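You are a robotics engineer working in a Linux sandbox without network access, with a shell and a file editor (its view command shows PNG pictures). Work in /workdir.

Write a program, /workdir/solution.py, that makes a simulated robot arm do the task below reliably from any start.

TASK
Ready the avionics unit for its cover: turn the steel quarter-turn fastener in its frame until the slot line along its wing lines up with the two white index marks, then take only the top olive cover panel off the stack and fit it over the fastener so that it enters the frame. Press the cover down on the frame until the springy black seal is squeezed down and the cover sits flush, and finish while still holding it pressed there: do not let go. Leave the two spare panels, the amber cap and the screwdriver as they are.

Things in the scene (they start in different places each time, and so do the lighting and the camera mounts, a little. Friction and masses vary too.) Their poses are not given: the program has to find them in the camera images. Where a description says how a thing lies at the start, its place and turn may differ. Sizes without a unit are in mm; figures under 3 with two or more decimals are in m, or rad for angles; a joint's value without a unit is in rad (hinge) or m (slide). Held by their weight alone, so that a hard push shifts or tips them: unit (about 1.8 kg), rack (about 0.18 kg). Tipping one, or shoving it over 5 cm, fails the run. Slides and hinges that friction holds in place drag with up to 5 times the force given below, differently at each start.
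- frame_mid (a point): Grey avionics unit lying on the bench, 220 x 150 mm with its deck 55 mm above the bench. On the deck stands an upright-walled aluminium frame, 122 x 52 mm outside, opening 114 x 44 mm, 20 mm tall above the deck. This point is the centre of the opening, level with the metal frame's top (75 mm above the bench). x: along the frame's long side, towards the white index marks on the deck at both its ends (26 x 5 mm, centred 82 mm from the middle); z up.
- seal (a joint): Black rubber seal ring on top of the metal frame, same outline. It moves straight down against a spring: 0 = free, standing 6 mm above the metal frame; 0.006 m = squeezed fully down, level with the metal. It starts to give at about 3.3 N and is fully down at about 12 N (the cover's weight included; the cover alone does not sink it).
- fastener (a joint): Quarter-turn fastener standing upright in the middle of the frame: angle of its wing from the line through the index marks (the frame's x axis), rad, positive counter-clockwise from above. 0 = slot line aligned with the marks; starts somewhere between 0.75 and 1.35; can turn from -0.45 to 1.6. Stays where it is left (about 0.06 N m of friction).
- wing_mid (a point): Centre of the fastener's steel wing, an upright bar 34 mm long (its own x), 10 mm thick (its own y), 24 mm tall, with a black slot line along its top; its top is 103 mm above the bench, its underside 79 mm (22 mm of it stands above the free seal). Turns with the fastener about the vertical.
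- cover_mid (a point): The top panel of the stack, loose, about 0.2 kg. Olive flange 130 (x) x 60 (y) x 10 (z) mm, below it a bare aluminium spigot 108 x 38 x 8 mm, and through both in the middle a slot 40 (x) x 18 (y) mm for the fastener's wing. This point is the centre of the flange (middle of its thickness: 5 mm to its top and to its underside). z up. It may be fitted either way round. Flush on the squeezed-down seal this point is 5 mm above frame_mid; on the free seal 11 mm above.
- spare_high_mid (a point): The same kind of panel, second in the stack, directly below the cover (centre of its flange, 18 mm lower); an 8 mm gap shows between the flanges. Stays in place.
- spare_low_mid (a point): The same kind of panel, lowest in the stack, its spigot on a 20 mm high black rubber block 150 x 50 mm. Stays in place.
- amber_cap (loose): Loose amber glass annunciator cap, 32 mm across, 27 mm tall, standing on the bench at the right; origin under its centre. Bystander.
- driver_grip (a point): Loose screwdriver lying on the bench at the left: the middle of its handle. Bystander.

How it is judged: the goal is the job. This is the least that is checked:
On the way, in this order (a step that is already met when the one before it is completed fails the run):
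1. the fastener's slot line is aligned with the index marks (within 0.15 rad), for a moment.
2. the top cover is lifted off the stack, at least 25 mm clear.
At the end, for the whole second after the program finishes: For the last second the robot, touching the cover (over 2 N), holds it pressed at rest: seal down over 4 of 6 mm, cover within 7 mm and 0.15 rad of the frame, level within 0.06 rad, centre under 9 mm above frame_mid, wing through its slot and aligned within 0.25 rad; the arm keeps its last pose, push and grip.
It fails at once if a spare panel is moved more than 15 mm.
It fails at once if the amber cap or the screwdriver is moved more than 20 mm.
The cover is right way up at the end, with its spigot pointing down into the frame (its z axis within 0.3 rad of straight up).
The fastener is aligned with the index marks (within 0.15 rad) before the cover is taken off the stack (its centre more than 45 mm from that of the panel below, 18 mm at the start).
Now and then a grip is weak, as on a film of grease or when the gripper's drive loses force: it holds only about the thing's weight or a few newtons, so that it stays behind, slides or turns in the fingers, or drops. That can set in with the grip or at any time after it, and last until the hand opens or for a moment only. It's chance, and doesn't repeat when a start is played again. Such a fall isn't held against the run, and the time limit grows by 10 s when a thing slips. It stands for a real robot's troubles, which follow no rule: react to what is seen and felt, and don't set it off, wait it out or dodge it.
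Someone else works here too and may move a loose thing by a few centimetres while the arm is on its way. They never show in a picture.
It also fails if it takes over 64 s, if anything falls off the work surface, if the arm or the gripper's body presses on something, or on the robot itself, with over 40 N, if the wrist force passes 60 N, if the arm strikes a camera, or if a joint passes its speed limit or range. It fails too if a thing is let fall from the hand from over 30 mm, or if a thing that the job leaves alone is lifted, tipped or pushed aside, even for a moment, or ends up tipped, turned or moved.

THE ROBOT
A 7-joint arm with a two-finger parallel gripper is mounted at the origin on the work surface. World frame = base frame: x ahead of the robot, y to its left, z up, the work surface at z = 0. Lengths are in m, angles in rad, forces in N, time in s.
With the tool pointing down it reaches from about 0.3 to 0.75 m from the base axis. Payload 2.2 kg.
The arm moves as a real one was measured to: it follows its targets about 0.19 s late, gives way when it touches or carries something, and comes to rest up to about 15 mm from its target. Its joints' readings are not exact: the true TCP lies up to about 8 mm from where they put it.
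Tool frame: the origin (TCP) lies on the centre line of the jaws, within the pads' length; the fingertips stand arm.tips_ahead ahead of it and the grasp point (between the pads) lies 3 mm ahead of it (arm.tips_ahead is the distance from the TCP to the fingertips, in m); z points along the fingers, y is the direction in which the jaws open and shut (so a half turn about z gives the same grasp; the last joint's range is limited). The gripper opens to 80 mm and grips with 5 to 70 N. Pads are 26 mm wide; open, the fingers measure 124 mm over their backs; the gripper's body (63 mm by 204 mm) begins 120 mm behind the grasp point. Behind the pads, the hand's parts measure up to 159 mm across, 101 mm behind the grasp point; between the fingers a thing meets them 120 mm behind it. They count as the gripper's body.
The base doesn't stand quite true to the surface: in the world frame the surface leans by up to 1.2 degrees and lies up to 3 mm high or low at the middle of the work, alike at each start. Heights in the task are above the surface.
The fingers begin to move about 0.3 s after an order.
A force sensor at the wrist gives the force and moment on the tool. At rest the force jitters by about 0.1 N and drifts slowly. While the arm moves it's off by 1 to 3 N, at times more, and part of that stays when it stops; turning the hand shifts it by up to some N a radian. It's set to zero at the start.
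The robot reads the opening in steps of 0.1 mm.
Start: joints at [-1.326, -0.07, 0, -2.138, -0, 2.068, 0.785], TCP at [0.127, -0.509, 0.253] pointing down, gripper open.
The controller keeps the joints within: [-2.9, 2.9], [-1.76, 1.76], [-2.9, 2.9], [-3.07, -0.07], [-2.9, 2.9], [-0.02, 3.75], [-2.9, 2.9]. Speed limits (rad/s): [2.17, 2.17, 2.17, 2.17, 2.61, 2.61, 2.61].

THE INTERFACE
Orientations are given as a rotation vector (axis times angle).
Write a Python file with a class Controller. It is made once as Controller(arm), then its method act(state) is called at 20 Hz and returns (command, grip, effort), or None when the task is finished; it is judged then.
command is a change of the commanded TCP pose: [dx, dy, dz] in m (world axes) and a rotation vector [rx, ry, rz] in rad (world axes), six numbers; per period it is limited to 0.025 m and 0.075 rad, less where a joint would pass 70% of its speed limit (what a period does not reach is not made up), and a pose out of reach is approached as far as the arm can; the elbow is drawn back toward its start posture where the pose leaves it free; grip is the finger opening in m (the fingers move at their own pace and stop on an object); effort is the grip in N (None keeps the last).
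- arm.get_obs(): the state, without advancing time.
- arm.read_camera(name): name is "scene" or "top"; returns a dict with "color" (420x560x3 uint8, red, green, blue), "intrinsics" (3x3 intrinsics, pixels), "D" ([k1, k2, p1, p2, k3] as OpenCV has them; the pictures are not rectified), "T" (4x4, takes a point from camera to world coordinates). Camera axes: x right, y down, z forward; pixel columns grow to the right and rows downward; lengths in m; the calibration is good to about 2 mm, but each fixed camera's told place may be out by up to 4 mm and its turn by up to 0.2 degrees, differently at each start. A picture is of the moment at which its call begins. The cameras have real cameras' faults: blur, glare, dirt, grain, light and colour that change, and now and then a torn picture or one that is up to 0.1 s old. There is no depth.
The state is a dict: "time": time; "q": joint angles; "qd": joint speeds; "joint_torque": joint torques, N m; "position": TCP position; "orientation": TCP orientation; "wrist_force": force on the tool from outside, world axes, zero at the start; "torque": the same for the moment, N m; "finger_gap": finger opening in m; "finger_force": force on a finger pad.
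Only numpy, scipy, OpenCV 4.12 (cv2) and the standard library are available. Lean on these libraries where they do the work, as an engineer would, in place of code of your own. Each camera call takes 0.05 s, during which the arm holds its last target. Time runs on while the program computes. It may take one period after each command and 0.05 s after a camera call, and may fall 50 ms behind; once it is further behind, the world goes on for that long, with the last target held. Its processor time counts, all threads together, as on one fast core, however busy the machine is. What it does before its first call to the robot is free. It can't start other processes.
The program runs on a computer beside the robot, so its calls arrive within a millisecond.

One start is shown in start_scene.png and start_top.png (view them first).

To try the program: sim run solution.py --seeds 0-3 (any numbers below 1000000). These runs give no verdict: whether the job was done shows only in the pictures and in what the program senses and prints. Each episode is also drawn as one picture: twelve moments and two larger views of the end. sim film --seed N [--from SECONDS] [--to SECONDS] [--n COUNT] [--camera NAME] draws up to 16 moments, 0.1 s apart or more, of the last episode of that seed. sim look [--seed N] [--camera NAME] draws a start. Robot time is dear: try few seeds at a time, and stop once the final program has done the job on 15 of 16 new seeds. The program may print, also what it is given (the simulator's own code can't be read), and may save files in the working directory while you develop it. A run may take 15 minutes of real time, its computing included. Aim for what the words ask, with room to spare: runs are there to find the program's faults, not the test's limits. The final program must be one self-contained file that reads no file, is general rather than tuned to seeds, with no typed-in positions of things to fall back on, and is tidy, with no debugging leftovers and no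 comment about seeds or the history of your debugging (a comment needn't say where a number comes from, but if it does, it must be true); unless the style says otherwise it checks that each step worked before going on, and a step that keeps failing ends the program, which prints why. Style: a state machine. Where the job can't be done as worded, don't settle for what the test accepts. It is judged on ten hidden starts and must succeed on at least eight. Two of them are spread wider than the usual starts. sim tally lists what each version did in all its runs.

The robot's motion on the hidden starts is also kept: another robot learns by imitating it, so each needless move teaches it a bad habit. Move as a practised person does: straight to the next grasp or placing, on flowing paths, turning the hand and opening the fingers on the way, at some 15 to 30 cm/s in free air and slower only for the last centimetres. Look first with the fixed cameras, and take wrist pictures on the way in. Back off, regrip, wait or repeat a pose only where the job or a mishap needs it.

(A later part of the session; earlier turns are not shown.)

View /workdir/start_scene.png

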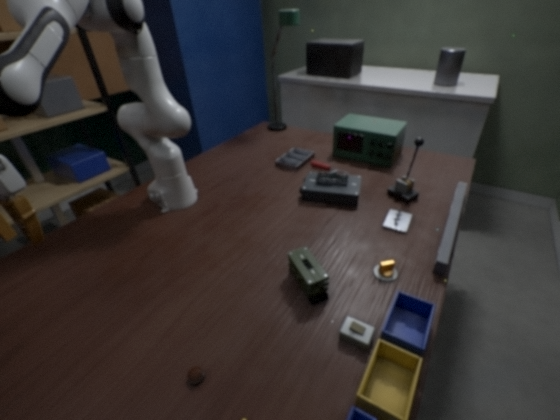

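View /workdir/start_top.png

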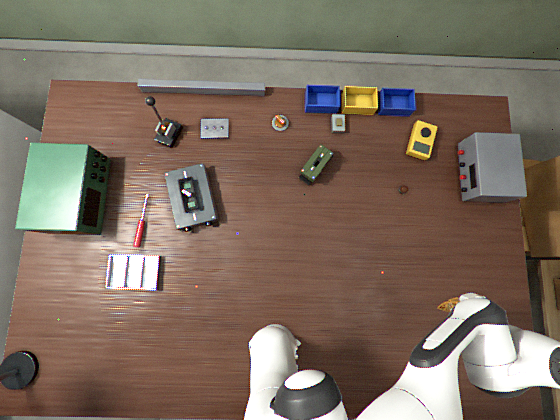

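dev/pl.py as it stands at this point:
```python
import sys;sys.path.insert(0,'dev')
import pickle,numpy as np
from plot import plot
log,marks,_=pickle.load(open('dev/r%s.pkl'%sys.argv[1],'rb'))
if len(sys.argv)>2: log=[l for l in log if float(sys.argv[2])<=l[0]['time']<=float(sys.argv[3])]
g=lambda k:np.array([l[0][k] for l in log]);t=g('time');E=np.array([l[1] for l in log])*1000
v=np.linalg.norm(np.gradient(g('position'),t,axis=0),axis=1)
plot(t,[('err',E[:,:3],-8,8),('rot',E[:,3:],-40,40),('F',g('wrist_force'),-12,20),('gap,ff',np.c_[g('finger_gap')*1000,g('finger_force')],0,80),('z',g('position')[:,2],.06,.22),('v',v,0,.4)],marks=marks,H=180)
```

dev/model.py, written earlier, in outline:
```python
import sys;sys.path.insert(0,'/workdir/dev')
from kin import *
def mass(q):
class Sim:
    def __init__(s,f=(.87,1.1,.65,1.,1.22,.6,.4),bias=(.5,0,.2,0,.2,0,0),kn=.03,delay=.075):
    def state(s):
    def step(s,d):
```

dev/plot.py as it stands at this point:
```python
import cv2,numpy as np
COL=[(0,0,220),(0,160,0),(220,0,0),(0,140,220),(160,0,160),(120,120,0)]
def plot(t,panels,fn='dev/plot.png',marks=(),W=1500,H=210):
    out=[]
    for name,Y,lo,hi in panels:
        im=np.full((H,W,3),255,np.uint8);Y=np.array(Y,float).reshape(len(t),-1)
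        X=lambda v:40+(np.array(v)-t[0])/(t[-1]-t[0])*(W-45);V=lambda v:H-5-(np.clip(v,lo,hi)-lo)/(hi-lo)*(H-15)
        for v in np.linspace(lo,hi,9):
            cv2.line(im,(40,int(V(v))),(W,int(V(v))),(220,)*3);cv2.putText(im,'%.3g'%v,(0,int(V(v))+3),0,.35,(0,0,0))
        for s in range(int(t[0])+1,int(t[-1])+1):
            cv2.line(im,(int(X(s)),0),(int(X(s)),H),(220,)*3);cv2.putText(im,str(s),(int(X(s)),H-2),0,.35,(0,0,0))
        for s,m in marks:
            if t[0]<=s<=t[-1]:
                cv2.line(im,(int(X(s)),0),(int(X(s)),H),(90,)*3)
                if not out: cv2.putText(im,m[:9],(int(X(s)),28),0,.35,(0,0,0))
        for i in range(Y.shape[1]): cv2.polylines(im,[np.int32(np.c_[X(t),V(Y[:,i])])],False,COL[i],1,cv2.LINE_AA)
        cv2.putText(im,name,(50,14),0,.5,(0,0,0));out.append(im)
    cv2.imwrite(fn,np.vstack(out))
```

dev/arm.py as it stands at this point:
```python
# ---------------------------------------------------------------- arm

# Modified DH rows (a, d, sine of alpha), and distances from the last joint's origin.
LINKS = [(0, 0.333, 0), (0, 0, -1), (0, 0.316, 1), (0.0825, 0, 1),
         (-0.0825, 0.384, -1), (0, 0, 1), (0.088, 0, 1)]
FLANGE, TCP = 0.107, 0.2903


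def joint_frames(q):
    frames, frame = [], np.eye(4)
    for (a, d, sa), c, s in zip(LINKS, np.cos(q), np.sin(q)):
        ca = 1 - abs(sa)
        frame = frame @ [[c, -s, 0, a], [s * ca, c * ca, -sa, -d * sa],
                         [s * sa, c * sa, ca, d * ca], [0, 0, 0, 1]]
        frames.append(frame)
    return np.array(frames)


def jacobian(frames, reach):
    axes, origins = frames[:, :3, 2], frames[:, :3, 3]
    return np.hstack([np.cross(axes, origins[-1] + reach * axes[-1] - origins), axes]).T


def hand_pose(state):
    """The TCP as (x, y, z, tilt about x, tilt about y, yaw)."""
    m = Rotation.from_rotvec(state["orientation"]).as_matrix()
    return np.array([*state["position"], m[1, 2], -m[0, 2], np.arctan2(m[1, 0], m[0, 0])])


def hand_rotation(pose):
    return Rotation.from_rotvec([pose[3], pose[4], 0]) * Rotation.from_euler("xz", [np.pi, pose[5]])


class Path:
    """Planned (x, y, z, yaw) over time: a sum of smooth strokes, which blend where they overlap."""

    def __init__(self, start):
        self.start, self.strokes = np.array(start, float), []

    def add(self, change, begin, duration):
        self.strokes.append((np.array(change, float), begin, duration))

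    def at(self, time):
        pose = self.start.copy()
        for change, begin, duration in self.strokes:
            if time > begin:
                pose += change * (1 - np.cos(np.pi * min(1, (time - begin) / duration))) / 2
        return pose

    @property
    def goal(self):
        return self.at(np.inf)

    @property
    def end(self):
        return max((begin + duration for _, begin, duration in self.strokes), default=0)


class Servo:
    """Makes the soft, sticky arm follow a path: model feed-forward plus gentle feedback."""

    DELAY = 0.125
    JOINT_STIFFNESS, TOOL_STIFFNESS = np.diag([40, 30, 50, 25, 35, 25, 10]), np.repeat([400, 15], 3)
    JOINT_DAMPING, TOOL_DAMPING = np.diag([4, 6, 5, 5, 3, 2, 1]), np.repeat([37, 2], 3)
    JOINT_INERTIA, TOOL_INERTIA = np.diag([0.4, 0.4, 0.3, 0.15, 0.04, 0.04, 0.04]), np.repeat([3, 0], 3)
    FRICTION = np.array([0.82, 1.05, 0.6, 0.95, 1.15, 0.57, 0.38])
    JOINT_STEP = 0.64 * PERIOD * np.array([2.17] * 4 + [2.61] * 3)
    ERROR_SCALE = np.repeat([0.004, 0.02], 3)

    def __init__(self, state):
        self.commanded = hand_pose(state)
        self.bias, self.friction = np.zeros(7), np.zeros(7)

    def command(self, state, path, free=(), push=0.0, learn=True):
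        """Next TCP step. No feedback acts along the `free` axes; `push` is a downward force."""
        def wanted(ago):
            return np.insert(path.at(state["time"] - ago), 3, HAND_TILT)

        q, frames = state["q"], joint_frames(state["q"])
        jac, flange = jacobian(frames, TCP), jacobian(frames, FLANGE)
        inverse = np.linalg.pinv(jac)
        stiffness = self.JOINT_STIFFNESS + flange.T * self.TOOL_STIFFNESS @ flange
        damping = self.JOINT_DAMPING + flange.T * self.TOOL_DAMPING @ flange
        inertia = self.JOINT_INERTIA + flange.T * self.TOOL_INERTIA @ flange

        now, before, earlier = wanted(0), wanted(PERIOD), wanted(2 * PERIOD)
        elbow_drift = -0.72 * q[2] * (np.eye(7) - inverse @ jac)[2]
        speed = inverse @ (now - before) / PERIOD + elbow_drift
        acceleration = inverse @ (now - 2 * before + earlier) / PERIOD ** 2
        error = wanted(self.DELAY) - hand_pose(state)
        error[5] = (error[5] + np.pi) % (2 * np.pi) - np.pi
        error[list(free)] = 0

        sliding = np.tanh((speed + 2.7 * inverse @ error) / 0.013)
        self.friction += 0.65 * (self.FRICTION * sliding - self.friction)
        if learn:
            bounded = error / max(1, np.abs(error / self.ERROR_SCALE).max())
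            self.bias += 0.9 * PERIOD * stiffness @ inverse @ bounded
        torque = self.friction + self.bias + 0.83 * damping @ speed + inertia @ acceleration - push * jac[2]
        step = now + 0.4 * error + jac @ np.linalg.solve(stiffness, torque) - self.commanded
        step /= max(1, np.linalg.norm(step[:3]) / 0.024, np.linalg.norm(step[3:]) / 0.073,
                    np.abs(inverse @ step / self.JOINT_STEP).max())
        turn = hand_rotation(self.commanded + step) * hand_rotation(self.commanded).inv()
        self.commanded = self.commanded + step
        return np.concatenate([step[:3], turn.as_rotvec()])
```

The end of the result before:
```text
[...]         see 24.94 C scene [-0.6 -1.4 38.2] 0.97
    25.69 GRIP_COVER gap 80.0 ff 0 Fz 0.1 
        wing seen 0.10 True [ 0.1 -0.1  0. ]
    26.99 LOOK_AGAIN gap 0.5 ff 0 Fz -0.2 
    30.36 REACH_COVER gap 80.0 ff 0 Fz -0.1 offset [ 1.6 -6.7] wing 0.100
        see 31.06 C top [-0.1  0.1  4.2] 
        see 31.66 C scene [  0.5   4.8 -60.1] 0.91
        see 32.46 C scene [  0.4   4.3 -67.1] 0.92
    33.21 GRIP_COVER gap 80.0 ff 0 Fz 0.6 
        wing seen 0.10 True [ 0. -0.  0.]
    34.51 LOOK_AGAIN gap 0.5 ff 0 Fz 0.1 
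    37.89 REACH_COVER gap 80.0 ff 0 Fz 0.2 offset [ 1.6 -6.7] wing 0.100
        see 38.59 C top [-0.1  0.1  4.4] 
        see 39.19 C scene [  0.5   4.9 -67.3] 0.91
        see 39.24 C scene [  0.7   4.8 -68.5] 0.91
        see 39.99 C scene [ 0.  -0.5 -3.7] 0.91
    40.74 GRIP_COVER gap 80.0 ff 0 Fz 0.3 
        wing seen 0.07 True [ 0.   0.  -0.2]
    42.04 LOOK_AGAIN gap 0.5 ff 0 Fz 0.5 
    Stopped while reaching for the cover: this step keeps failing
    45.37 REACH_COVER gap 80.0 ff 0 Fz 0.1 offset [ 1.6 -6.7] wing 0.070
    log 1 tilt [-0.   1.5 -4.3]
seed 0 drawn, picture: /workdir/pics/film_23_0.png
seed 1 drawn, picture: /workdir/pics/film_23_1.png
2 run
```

```bash
cd /workdir; python3 dev/pl.py 1 3 19
```

View /workdir/dev/plot.png

View /workdir/pics/film_23_0.png

View /workdir/pics/film_23_1.png

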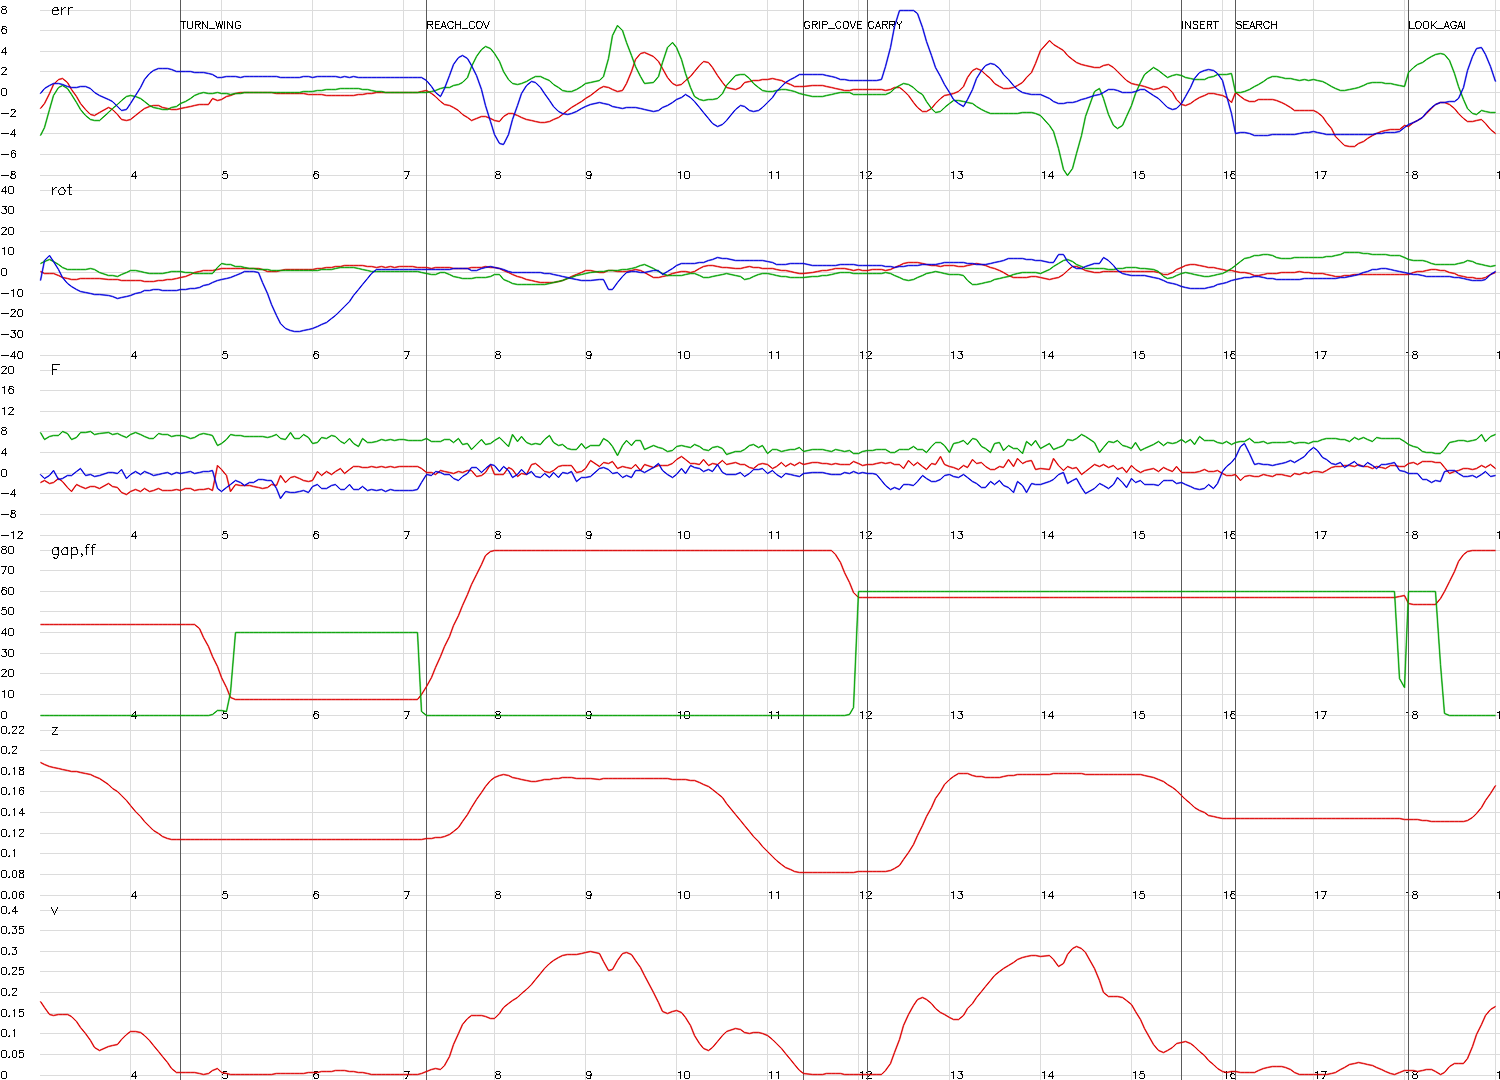

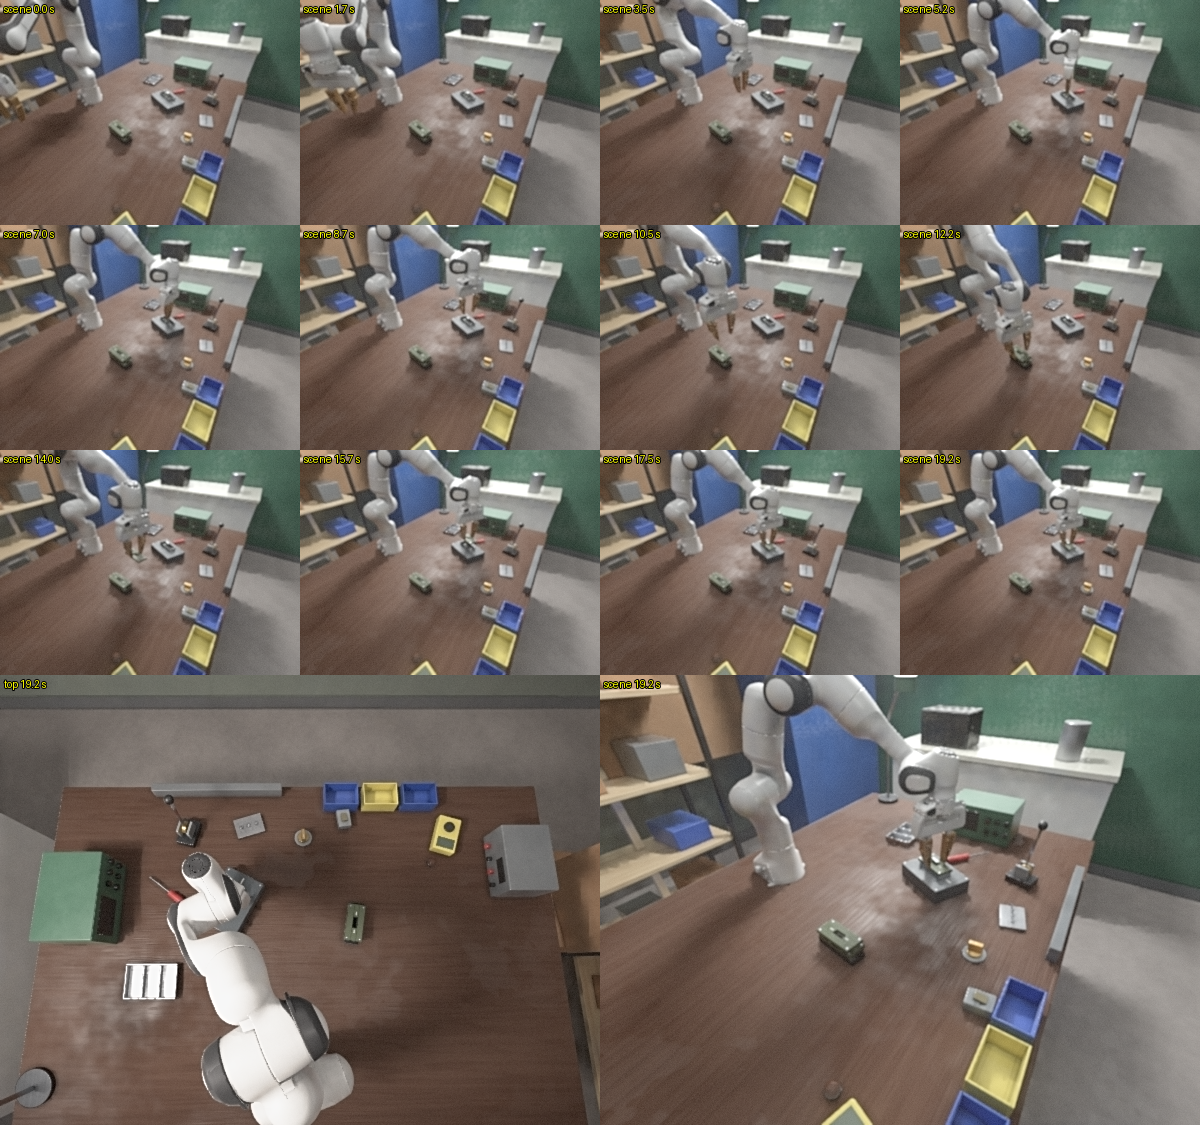

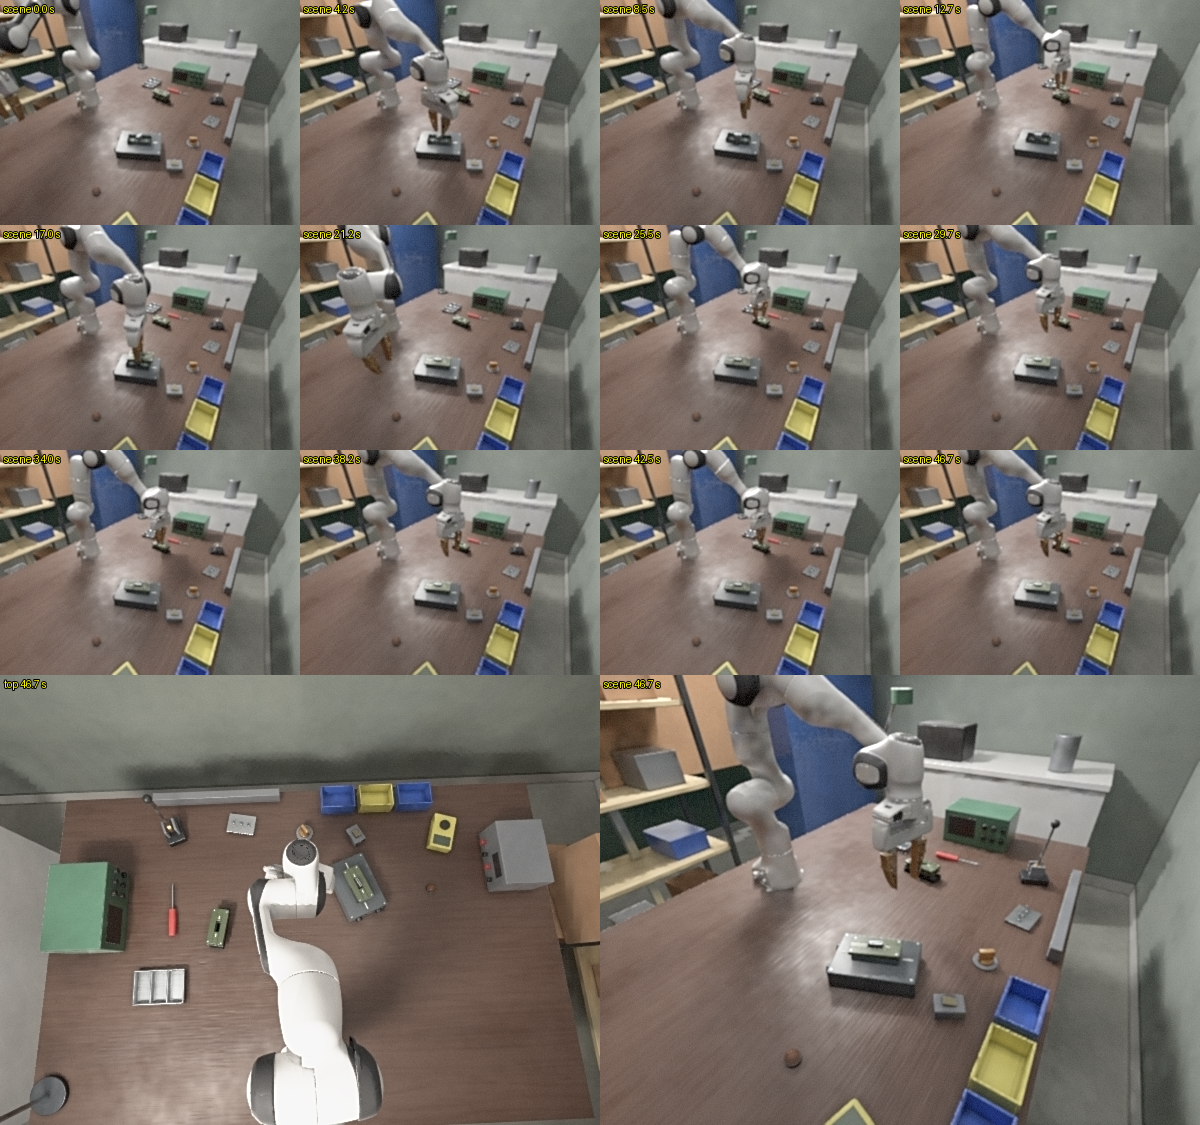

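```bash
cd /workdir; cat > dev/tr.py <<'E'
import sys;sys.path.insert(0,'.')
import pickle,numpy as np,solution as S
np.set_printoptions(precision=2,suppress=True,linewidth=200)
log,marks,_=pickle.load(open('dev/r%s.pkl'%sys.argv[1],'rb'))
L=[l for l in log if float(sys.argv[2])<=l[0]['time']<=float(sys.argv[3])][::int(sys.argv[4]) if len(sys.argv)>4 else 2]
p0=S.hand_pose(L[0][0]);o0=L[0][0]
for o,e,push,c in L:
    p=S.hand_pose(o);print('%.2f'%o['time'],(p-p0)[:3]*1000,'yaw %.3f'%p[5],'cmd-p',(c-p)[:3]*1000,'F',o['wrist_force']-o0['wrist_force'],'M',o['torque']-o0['torque'],'gap %.1f %.0f'%(o['finger_gap']*1000,o['finger_force']))
E
python3 dev/tr.py 1 4.5 7.4; echo; python3 dev/tr.py 0 5.6 8.2; echo; python3 dev/tr.py 1 15.7 18.4
```

```text
4.50 [0. 0. 0.] yaw 1.399 cmd-p [-5.79  2.71  6.25] F [0. 0. 0.] M [0. 0. 0.] gap 44.0 0
4.60 [-0.19 -0.49 -0.02] yaw 1.399 cmd-p [-5.9   3.36  6.7 ] F [ 0.04 -0.07  0.02] M [0.01 0.01 0.  ] gap 44.0 0
4.70 [-0.37 -1.05  0.02] yaw 1.398 cmd-p [-5.76  4.1   6.82] F [-0.25 -0.25 -0.12] M [-0.   -0.    0.01] gap 44.0 0
4.80 [-0.44 -1.28  0.1 ] yaw 1.397 cmd-p [-5.7   4.36  6.84] F [-0.03  0.42  0.23] M [0.   0.01 0.  ] gap 37.8 0
4.90 [-0.36 -1.11  0.27] yaw 1.395 cmd-p [-3.17  3.82  6.9 ] F [-0.21  0.14  0.46] M [ 0.01 -0.01  0.  ] gap 28.3 0
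5.00 [ 1.25 -1.04  0.59] yaw 1.394 cmd-p [-0.42  3.02  6.12] F [ 3.8  -1.42 -3.58] M [-0.28 -1.22  0.01] gap 18.4 2
5.10 [ 1.44 -0.63  0.49] yaw 1.393 cmd-p [0.46 2.78 6.32] F [-0.51  0.36 -2.17] M [-0.02  0.27 -0.01] gap 8.4 11
5.20 [ 1.31 -0.6   0.5 ] yaw 1.391 cmd-p [0.3  2.99 6.64] F [ 0.79  0.06 -1.85] M [-0.08 -0.29 -0.11] gap 7.4 40
5.30 [ 1.31 -0.6   0.48] yaw 1.390 cmd-p [0.33 3.47 6.88] F [ 0.73 -0.17 -1.86] M [-0.12 -0.25 -0.1 ] gap 7.4 40
5.40 [ 1.31 -0.61  0.47] yaw 1.390 cmd-p [0.72 3.54 7.07] F [ 0.4  -0.15 -1.37] M [-0.09 -0.18 -0.09] gap 7.4 40
5.50 [ 1.34 -0.68  0.47] yaw 1.380 cmd-p [0.94 3.47 7.24] F [ 0.26 -0.23 -1.48] M [-0.02 -0.16  0.03] gap 7.4 40
5.60 [ 1.52 -0.7   0.49] yaw 1.344 cmd-p [1.18 3.34 7.15] F [ 0.7   0.26 -3.06] M [-0.16 -0.4   0.28] gap 7.4 40
5.70 [ 1.83 -0.74  0.5 ] yaw 1.281 cmd-p [1.65 3.19 6.7 ] F [ 1.35 -0.74 -3.65] M [-0.17 -0.52  0.27] gap 7.4 40
5.80 [ 2.1  -0.77  0.51] yaw 1.194 cmd-p [2.09 3.08 6.26] F [ 2.38 -0.45 -3.79] M [-0.18 -0.54  0.26] gap 7.4 40
5.90 [ 2.36 -0.9   0.49] yaw 1.091 cmd-p [2.41 3.05 5.97] F [ 1.63  0.22 -3.43] M [-0.17 -0.48  0.27] gap 7.4 40
6.00 [ 2.77 -1.21  0.5 ] yaw 0.979 cmd-p [2.61 3.08 5.69] F [ 1.71 -1.53 -2.67] M [-0.19 -0.46  0.26] gap 7.4 40
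6.10 [ 3.27 -1.65  0.49] yaw 0.865 cmd-p [2.76 3.14 5.53] F [ 2.73 -0.25 -3.12] M [-0.22 -0.45  0.26] gap 7.4 40
6.20 [ 3.84 -2.27  0.48] yaw 0.754 cmd-p [2.83 3.24 5.5 ] F [ 2.74 -0.02 -2.53] M [-0.24 -0.42  0.26] gap 7.4 40
6.30 [ 4.48 -3.04  0.5 ] yaw 0.653 cmd-p [2.81 3.38 5.55] F [ 3.94 -1.1  -3.24] M [-0.24 -0.4   0.25] gap 7.4 40
6.40 [ 5.07 -3.85  0.51] yaw 0.568 cmd-p [2.63 3.55 5.86] F [ 3.74 -0.52 -2.24] M [-0.26 -0.37  0.25] gap 7.4 40
6.50 [ 5.47 -4.55  0.52] yaw 0.503 cmd-p [1.98 3.77 6.62] F [ 4.32 -1.97 -3.16] M [-0.24 -0.35  0.23] gap 7.4 40
6.60 [ 5.71 -5.01  0.53] yaw 0.462 cmd-p [0.36 2.89 7.52] F [ 4.25 -1.2  -3.44] M [-0.19 -0.33  0.23] gap 7.4 40
6.70 [ 5.75 -5.19  0.52] yaw 0.449 cmd-p [-0.41  2.13  7.9 ] F [ 4.23 -1.   -3.34] M [-0.08 -0.43  0.24] gap 7.4 40
6.80 [ 5.75 -5.2   0.53] yaw 0.449 cmd-p [-0.51  1.91  8.05] F [ 4.23 -0.81 -3.59] M [-0.1  -0.42  0.23] gap 7.4 40
6.90 [ 5.74 -5.19  0.52] yaw 0.449 cmd-p [-0.57  1.91  8.23] F [ 4.25 -0.83 -3.36] M [-0.06 -0.41  0.24] gap 7.4 40
7.00 [ 5.76 -5.19  0.54] yaw 0.449 cmd-p [-0.61  1.93  8.32] F [ 4.31 -0.76 -3.33] M [-0.08 -0.42  0.24] gap 7.4 40
7.10 [ 5.76 -5.21  0.54] yaw 0.449 cmd-p [-0.61  1.96  8.46] F [ 4.36 -0.93 -3.39] M [-0.08 -0.42  0.24] gap 7.4 40
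7.20 [ 5.61 -5.15  0.51] yaw 0.449 cmd-p [-0.34  1.87  8.59] F [ 3.97 -0.93 -1.85] M [-0.01 -0.22  0.02] gap 9.8 2
7.30 [ 5.79 -5.24  1.38] yaw 0.449 cmd-p [-1.62  2.39 13.11] F [ 3.21 -1.05 -0.47] M [0.06 0.03 0.  ] gap 18.4 0
7.40 [ 6.66 -5.54  2.54] yaw 0.449 cmd-p [-2.04  2.78 24.97] F [ 3.52 -1.07 -0.02] M [0.06 0.   0.  ] gap 28.2 0

5.60 [0. 0. 0.] yaw 0.304 cmd-p [-6.25  0.15  7.21] F [0. 0. 0.] M [0. 0. 0.] gap 44.0 0
5.70 [ 0.25 -0.43  0.14] yaw 0.304 cmd-p [-6.71  0.65  7.32] F [-0.2  -0.14 -0.14] M [-0.05  0.06 -0.  ] gap 44.0 0
5.80 [ 0.43 -0.65  0.43] yaw 0.303 cmd-p [-6.97  0.98  7.06] F [ 0.09  0.08 -0.16] M [-0.03  0.04 -0.  ] gap 41.9 0
5.90 [ 0.44 -0.57  0.73] yaw 0.302 cmd-p [-6.97  0.91  6.74] F [ 0.1  -0.12  0.05] M [-0.03  0.03 -0.01] gap 33.1 0
6.00 [ 0.42 -0.47  0.96] yaw 0.303 cmd-p [-4.6   2.57  6.95] F [0.45 0.17 0.07] M [-0.03  0.04 -0.  ] gap 23.3 0
6.10 [ 0.82 -1.3   1.09] yaw 0.303 cmd-p [-4.38  3.4   6.82] F [ 0.5  -3.09 -0.19] M [-1.3  -0.12  0.06] gap 13.4 2
6.20 [ 1.47 -2.91  1.  ] yaw 0.303 cmd-p [-4.35  3.54  6.96] F [-0.   -0.72 -0.4 ] M [-0.29  0.08  0.07] gap 7.7 40
6.30 [ 1.45 -2.94  1.  ] yaw 0.304 cmd-p [-4.21  3.25  7.  ] F [ 0.13 -0.55 -0.29] M [-0.24 -0.02  0.04] gap 7.7 40
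6.40 [ 1.41 -3.03  0.97] yaw 0.304 cmd-p [-4.32  3.75  7.24] F [ 0.67 -0.01 -0.38] M [-0.08 -0.17  0.04] gap 7.7 40
6.50 [ 1.37 -3.1   0.97] yaw 0.301 cmd-p [-4.21  3.77  7.59] F [ 1.    0.7  -0.58] M [ 0.05 -0.35  0.1 ] gap 7.7 40
6.60 [ 1.35 -3.14  0.97] yaw 0.272 cmd-p [-4.1   3.77  7.87] F [ 1.26  0.72 -0.96] M [ 0.18 -0.48  0.1 ] gap 7.7 40
6.70 [ 1.34 -3.12  0.98] yaw 0.211 cmd-p [-3.99  3.8   8.16] F [ 2.82  1.58 -0.75] M [ 0.21 -0.53  0.09] gap 7.7 40
6.80 [ 1.32 -3.07  0.98] yaw 0.126 cmd-p [-3.9   3.86  8.37] F [ 1.4   1.81 -1.56] M [ 0.27 -0.56  0.09] gap 7.7 40
6.90 [ 1.34 -3.02  0.99] yaw 0.025 cmd-p [-3.93  3.9   8.4 ] F [1.31 2.21 0.5 ] M [ 0.27 -0.5   0.08] gap 7.7 40
7.00 [ 1.35 -2.97  1.  ] yaw -0.085 cmd-p [-4.05  3.95  8.32] F [ 2.03  3.17 -1.17] M [ 0.3  -0.52  0.07] gap 7.7 40
7.10 [ 1.35 -2.93  0.99] yaw -0.195 cmd-p [-4.21  4.    8.2 ] F [ 2.86  4.17 -0.82] M [ 0.38 -0.63  0.05] gap 7.7 40
7.20 [ 1.36 -2.87  1.01] yaw -0.298 cmd-p [-4.34  4.07  8.03] F [ 2.9  4.4 -1.5] M [ 0.38 -0.66  0.04] gap 7.7 40
7.30 [ 1.39 -2.83  1.  ] yaw -0.385 cmd-p [-4.47  4.16  7.92] F [ 3.24  3.8  -1.82] M [ 0.32 -0.62  0.03] gap 7.7 40
7.40 [ 1.41 -2.77  1.01] yaw -0.449 cmd-p [-4.54  4.2   7.78] F [ 3.37  4.41 -0.81] M [ 0.31 -0.59  0.02] gap 7.7 40
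7.50 [ 1.45 -2.76  1.02] yaw -0.486 cmd-p [-4.14  3.44  7.75] F [ 3.54  4.42 -1.16] M [ 0.29 -0.53  0.01] gap 7.7 40
7.60 [ 1.47 -2.74  1.03] yaw -0.494 cmd-p [-3.98  3.15  7.84] F [ 3.32  4.59 -1.2 ] M [ 0.3  -0.44  0.03] gap 7.7 40
7.70 [ 1.47 -2.74  1.04] yaw -0.494 cmd-p [-4.01  3.17  7.96] F [ 3.33  4.53 -1.23] M [ 0.27 -0.43  0.03] gap 7.7 40
7.80 [ 1.47 -2.74  1.03] yaw -0.494 cmd-p [-4.03  3.21  8.11] F [ 3.49  4.92 -1.43] M [ 0.31 -0.41  0.01] gap 7.7 40
7.90 [ 1.47 -2.73  1.04] yaw -0.493 cmd-p [-4.08  3.29  8.22] F [ 3.25  4.93 -1.57] M [ 0.33 -0.39 -0.  ] gap 7.7 40
8.00 [ 1.47 -2.72  1.06] yaw -0.493 cmd-p [-4.08  3.32  8.33] F [ 3.35  4.79 -1.42] M [ 0.31 -0.4  -0.02] gap 7.7 40
8.10 [ 1.54 -2.61  1.35] yaw -0.494 cmd-p [-4.04  3.07  7.9 ] F [ 2.75  4.62 -0.11] M [ 0.15 -0.04 -0.05] gap 13.9 0
8.20 [ 1.82 -2.58  2.06] yaw -0.494 cmd-p [-4.09  3.32 20.64] F [2.52 4.28 0.01] M [ 0.17 -0.09 -0.05] gap 23.4 0

15.70 [0. 0. 0.] yaw 0.372 cmd-p [ 1.66  0.64 -6.28] F [0. 0. 0.] M [0. 0. 0.] gap 57.0 60
15.80 [-0.54 -0.01 -5.75] yaw 0.372 cmd-p [ 1.74 -0.72 -1.11] F [ 0.55  0.68 -0.07] M [0.   0.01 0.  ] gap 57.0 60
15.90 [-0.7  -0.31 -9.28] yaw 0.371 cmd-p [ 1.49 -0.82 -2.16] F [ 0.28  0.65 -0.01] M [-0.01  0.02  0.01] gap 57.0 60
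16.00 [ -0.53  -0.45 -10.91] yaw 0.370 cmd-p [ 1.28 -0.54 -4.9 ] F [-0.21  0.17  3.29] M [-0.03  0.2  -0.  ] gap 57.0 60
16.10 [  0.14  -0.53 -11.03] yaw 0.369 cmd-p [  0.3   -0.19 -10.52] F [-0.53  0.02  5.05] M [-0.11  0.28 -0.  ] gap 57.0 60
16.20 [  0.86  -0.56 -11.19] yaw 0.368 cmd-p [ 4.58 -4.35 -2.18] F [-1.4   0.49  8.04] M [-0.12  0.49  0.  ] gap 57.0 60
16.30 [  1.43  -0.8  -11.09] yaw 0.367 cmd-p [ 5.53 -3.29 -1.52] F [-0.5   1.05  6.8 ] M [-0.05  0.33  0.  ] gap 57.0 60
16.40 [  2.01  -1.02 -10.96] yaw 0.367 cmd-p [ 6.55 -2.12 -1.49] F [-0.65  0.34  4.78] M [-0.08  0.34  0.  ] gap 57.0 60
16.50 [  3.58  -0.99 -10.96] yaw 0.367 cmd-p [ 6.22 -1.28 -1.39] F [-0.61  0.18  4.57] M [-0.15  0.32  0.  ] gap 57.0 60
16.60 [  5.47  -0.43 -10.99] yaw 0.368 cmd-p [ 4.88 -1.53 -1.29] F [-0.41  0.37  4.58] M [-0.17  0.29  0.  ] gap 57.0 60
16.70 [  7.4   0.3 -11. ] yaw 0.368 cmd-p [ 1.99 -2.34 -1.79] F [-0.53  0.28  4.92] M [-0.17  0.29  0.  ] gap 57.0 60
16.80 [  8.77   0.74 -11.03] yaw 0.368 cmd-p [-1.78 -1.6  -2.38] F [-0.13  0.11  5.1 ] M [-0.17  0.27 -0.  ] gap 57.0 60
16.90 [  8.78   0.77 -11.16] yaw 0.368 cmd-p [-3.6  -1.33 -1.92] F [0.1  0.39 6.26] M [-0.12  0.22  0.01] gap 57.0 60
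17.00 [  8.76   0.76 -11.26] yaw 0.367 cmd-p [-7.42 -0.96  0.59] F [0.2  0.45 7.99] M [-0.13  0.16  0.01] gap 57.0 60
17.10 [  8.77   0.72 -11.12] yaw 0.368 cmd-p [-10.28  -1.42   1.47] F [0.08 0.88 6.06] M [-0.01  0.16  0.  ] gap 57.0 60
17.20 [  8.65   0.63 -11.02] yaw 0.367 cmd-p [-12.99  -2.37   1.52] F [1.06 1.09 4.87] M [ 0.05 -0.14  0.01] gap 57.0 60
17.30 [  8.03   0.3  -11.02] yaw 0.367 cmd-p [-15.16  -3.16   1.53] F [1.17 0.99 4.99] M [ 0.06 -0.15  0.  ] gap 57.0 60
17.40 [  6.34  -0.55 -10.99] yaw 0.367 cmd-p [-15.63  -3.17   1.46] F [1.36 0.63 4.67] M [ 0.05 -0.14  0.01] gap 57.0 60
17.50 [  3.81  -1.7  -11.  ] yaw 0.365 cmd-p [-14.38  -2.56   1.43] F [1.53 0.98 4.45] M [ 0.03 -0.13  0.  ] gap 57.0 60
17.60 [  1.21  -2.82 -11.01] yaw 0.364 cmd-p [-12.26  -1.65   1.38] F [1.16 1.02 4.96] M [ 0.02 -0.11  0.01] gap 57.0 60
17.70 [ -0.86  -3.56 -11.09] yaw 0.363 cmd-p [-9.9  -0.89  1.14] F [1.3  1.42 3.92] M [ 0.01 -0.12  0.01] gap 57.0 60
17.80 [ -2.13  -3.85 -11.2 ] yaw 0.363 cmd-p [-7.53 -0.94 -0.39] F [0.92 1.21 4.7 ] M [-0.   -0.16  0.02] gap 57.0 60
17.90 [ -2.4   -3.85 -11.2 ] yaw 0.364 cmd-p [-7.28 -1.19 -0.82] F [1.33 1.15 4.93] M [-0.06 -0.15  0.02] gap 57.0 60
18.00 [ -2.78  -3.6  -11.65] yaw 0.365 cmd-p [-8.56  1.04  1.58] F [1.32 0.51 3.23] M [-0.19 -0.24  0.01] gap 57.8 13
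18.10 [ -3.57  -4.3  -12.15] yaw 0.365 cmd-p [-7.1   1.7   1.41] F [ 1.92 -0.36  2.89] M [-0.36 -0.27  0.02] gap 53.6 60
18.20 [ -3.99  -4.82 -12.68] yaw 0.366 cmd-p [-7.18  2.97  2.07] F [ 2.24 -1.4   1.78] M [-0.6  -0.35  0.02] gap 53.6 60
18.30 [ -4.93  -5.35 -13.65] yaw 0.367 cmd-p [-6.55  4.46  3.63] F [ 2.17 -1.5   1.16] M [-0.71 -0.38  0.03] gap 53.6 60
18.40 [ -5.51  -5.64 -14.09] yaw 0.366 cmd-p [-5.77  5.27  4.32] F [ 1.93 -1.82  1.32] M [-0.74 -0.36  0.03] gap 56.4 25
```

```bash
cd /workdir; sim film --seed 1 --from 4.4 --to 7.4 --n 8 --camera scene;  cat > dev/sh.py <<'E'
import sys;sys.path.insert(0,'.')
import pickle,numpy as np,solution as S,cv2
log,marks,shots=pickle.load(open('dev/r%s.pkl'%sys.argv[1],'rb'))
c=np.array([float(x) for x in sys.argv[2].split(',')]);T=[]
for t,cam,col,clear,K,D,eye,axes,obs in shots:
    if not float(sys.argv[3])<=t<=float(sys.argv[4]): continue
    M=np.eye(4);M[:3,:3]=axes;M[:3,3]=eye
    p=S.Picture(dict(color=col,intrinsics=K,D=D,T=M),[]);u,v=p.pixels(c).astype(int)
    cut=lambda a:cv2.resize(cv2.copyMakeBorder(a,99,99,99,99,0)[v+99-40:v+99+35,u+99-45:u+99+45],None,fx=4,fy=4,interpolation=cv2.INTER_CUBIC)
    im=cut(col[...,::-1].copy());m=cut(clear.astype(np.uint8)*255)>127
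    cv2.drawContours(im,cv2.findContours(m.astype(np.uint8),cv2.RETR_LIST,1)[0],-1,(255,0,255))
    a=(p.pixels(obs['position']-[0,0,.022])-(u-45,v-40)+.5)*4;cv2.circle(im,tuple(a.astype(int).tolist()),2,(0,255,255),-1)
    cv2.putText(im,'%s %.2f'%(cam,t),(3,14),0,.5,(0,255,255));T.append(im)
T=T[:16];T+=[T[0]*0]*(-len(T)%4)
cv2.imwrite('dev/z.png',np.vstack([np.hstack(T[i:i+4]) for i in range(0,len(T),4)]))
E
python3 dev/sh.py 1 .58,-.2,.08 0 22; ls -t pics | head -1
```

View /workdir/dev/z.png

```text
picture: /workdir/pics/part_0_1.png
part_0_1.png
```

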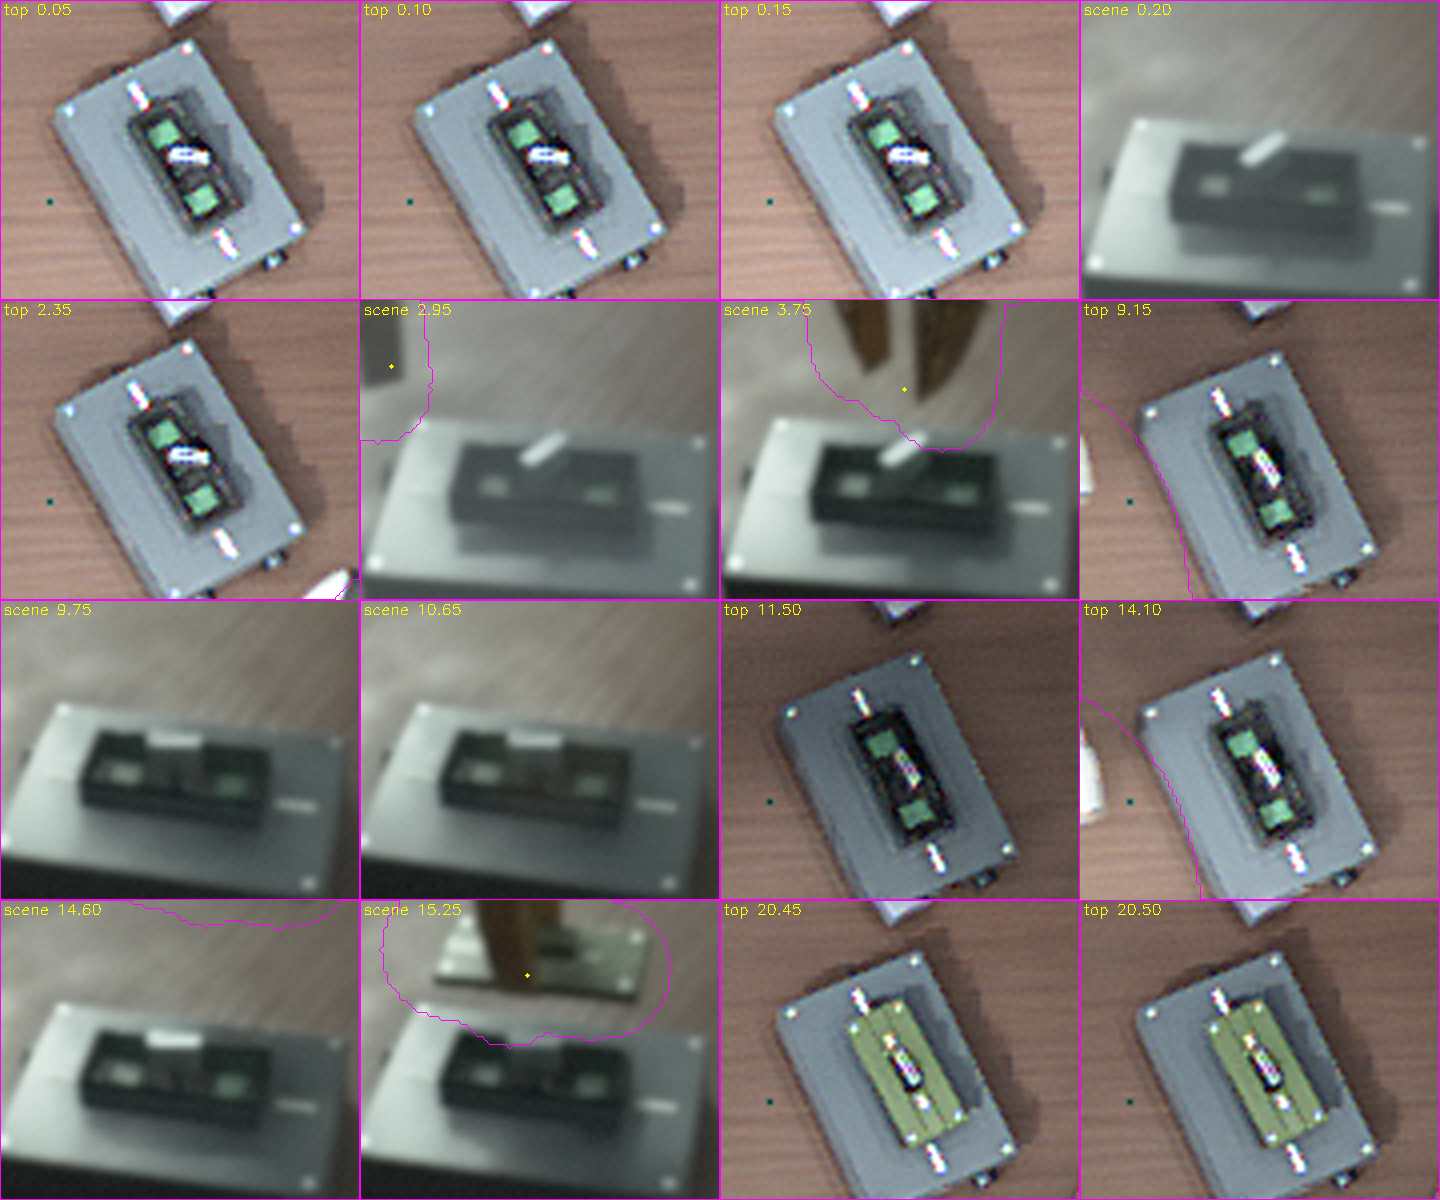

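```bash
cd /workdir; cat > dev/tune2.py <<'E'
import sys,re,types;sys.path.insert(0,'/workdir/dev')
from model import Sim
import numpy as np
from plot import plot
src=open('dev/head.py').read()+open('dev/arm.py').read()
for a,b in [('np.repeat([3, 0], 3)','np.repeat([P[0], 0], 3)'),('np.diag([0.4, 0.4, 0.3, 0.15,','np.diag([.4*P[1], .4*P[2], .3*P[1], .15*P[3],'),('2.7 * inverse','P[4] * inverse'),('/ 0.013','/ P[5]'),('0.65 * (self.FRICTION','min(1,P[6]) * (P[7]*self.FRICTION'),('0.9 * PERIOD','P[8] * PERIOD'),('0.83 * damp','P[9] * damp'),('0.4 * error','P[10] * error'),('DELAY = 0.125','DELAY = P[11]')]:
    assert a in src,a;src=src.replace(a,b)
code=compile(src,'x','exec')
FR=np.array((.87,1.1,.65,1.,1.22,.6,.4))
def run(P,pts,show=False,**kw):
    m={'P':P};exec(code,m);s=Sim(kn=.036,**kw);sv=m['Servo'](s.state());path=m['Path'](m['hand_pose'](s.state())[[0,1,2,5]]);E=[];W=[];C=[]
    for goal,ins in pts:
        goal=np.array(goal);ch=goal-path.goal;T=max(.25+np.linalg.norm(ch[:2])/.21,abs(ch[3])/.85);rise=.175-path.goal[2];b=s.t
        if rise>.01: path.add([0,0,rise,0],b,.35+6*rise);b+=5*rise
        else: path.add([0,0,rise,0],b,T)
        path.add(ch*[1,1,0,1],b,T);drop=.175-goal[2];path.add([0,0,-drop,0],b+T-.35,.5+9*drop);e0=path.end
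        if ins: path.add([0,0,-.04,0],e0-.25,1.4)
        while s.t<e0+(1.1 if ins else .6):
            st=s.state();e=(np.insert(path.at(s.t-P[11]),3,m['HAND_TILT'])-m['hand_pose'](st))*1000;E.append(e)
            W.append([2,2,.3,.15,.15,.15] if ins and s.t>e0+.1 else [1,1,1.5,.1,.1,.1] if s.t>e0+.05 else [0]*6)
            d=sv.command(st,path);C.append(d[:3]*1000);s.step(d)
    E=np.array(E);W=np.array(W)
    if show: plot(np.arange(len(E))*.05,[('e',E[:,:3],-8,8),('r',E[:,3:],-30,30),('c',C,-20,20)])
    k=W[:,0]>0
    return np.sqrt(((E*W)[k]**2).sum(1).mean()),np.sqrt((E[:,:3]**2).sum(1).mean()),np.sqrt((np.diff(C,axis=0)**2).mean())
A=[([.52,.24,.113,.8],0),([.45,-.2,.088,-.2],0),([.52,.24,.137,-.3],1)];B=[([.58,-.2,.116,1.3],0),([.44,.3,.083,-.1],0),([.58,-.2,.14,.4],1)];Cc=[([.44,-.1,.116,.7],0),([.63,.19,.083,-.2],0),([.44,-.1,.14,-.2],1)]
V=[(A,dict(bias=(.15,.6,0,-.6,0,0,0))),(B,dict(bias=(0,1,0,-.3,0,-.1,0),f=FR*.85,delay=.085)),(Cc,dict(bias=(.3,.3,0,-.8,0,0,0),f=FR*1.15)),(B,dict(bias=(-.2,-.3,0,.3,.2,0,0),delay=.08))]
def cost(P):
    r=np.mean([run(P,p,**k) for p,k in V],0);return r[0]+.12*r[1]+.4*r[2],r
if __name__=='__main__':
    from multiprocessing import Pool
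    P=np.array([3,1,1,1,2.7,.013,.65,1,.9,.83,.4,.125]);rng=np.random.default_rng(0);print(cost(P))
    sg=np.array([.25,.25,.25,.25,.25,.25,.15,.08,.25,.1,.25,.08])
    with Pool(4) as pool:
        for it in range(22):
            X=P*np.exp(rng.normal(0,1,(20,12))*sg*(1 if it<14 else .6));c=pool.map(cost,X);i=np.argsort([x[0] for x in c])
            P=np.exp(np.log(X[i[:5]]).mean(0))
            if it%4==0:print(P.round(3),c[i[0]],flush=True)
    print(P.round(3),cost(P));run(P,V[0][0],True,**V[0][1])
E
time OMP_NUM_THREADS=1 python3 dev/tune2.py
```

View /workdir/dev/plot.png

```text
(np.float64(2.8121689647682055), array([2.15912631, 2.3995816 , 0.91273214]))
[2.763 1.057 0.931 1.271 2.638 0.014 0.612 1.028 0.964 0.877 0.486 0.133] (np.float64(2.0495590733910256), array([1.44975489, 1.8162838 , 0.95462532]))
[3.093 1.541 0.965 1.3   2.828 0.01  0.555 1.047 1.21  0.792 0.525 0.146] (np.float64(1.6967100543543236), array([1.08497119, 1.76617915, 0.99949343]))
[3.167 1.768 0.534 1.423 2.947 0.007 0.485 0.96  1.352 0.749 0.608 0.154] (np.float64(1.6181699006418981), array([1.03926644, 2.21176108, 0.78373032]))
[3.722 1.819 0.727 0.783 2.393 0.007 0.376 0.932 2.151 0.731 0.462 0.16 ] (np.float64(1.4845427507812032), array([0.94182365, 1.82669014, 0.80879071]))
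[3.815 1.797 0.677 0.774 2.328 0.007 0.424 0.964 2.157 0.697 0.47  0.164] (np.float64(1.4084315760379398), array([0.8320174 , 1.95265303, 0.85523953]))
[3.55  1.6   0.852 0.712 2.771 0.007 0.434 0.911 2.093 0.729 0.484 0.162] (np.float64(1.3996808506044132), array([0.82563573, 1.95011831, 0.85007732]))
[3.823 1.533 0.854 0.731 3.071 0.006 0.415 0.929 2.052 0.719 0.537 0.161] (np.float64(1.3807468019178697), array([0.83841284, 1.88160683, 0.79135285]))

real	7m17.005s
user	24m20.704s
sys	0m0.220s
```

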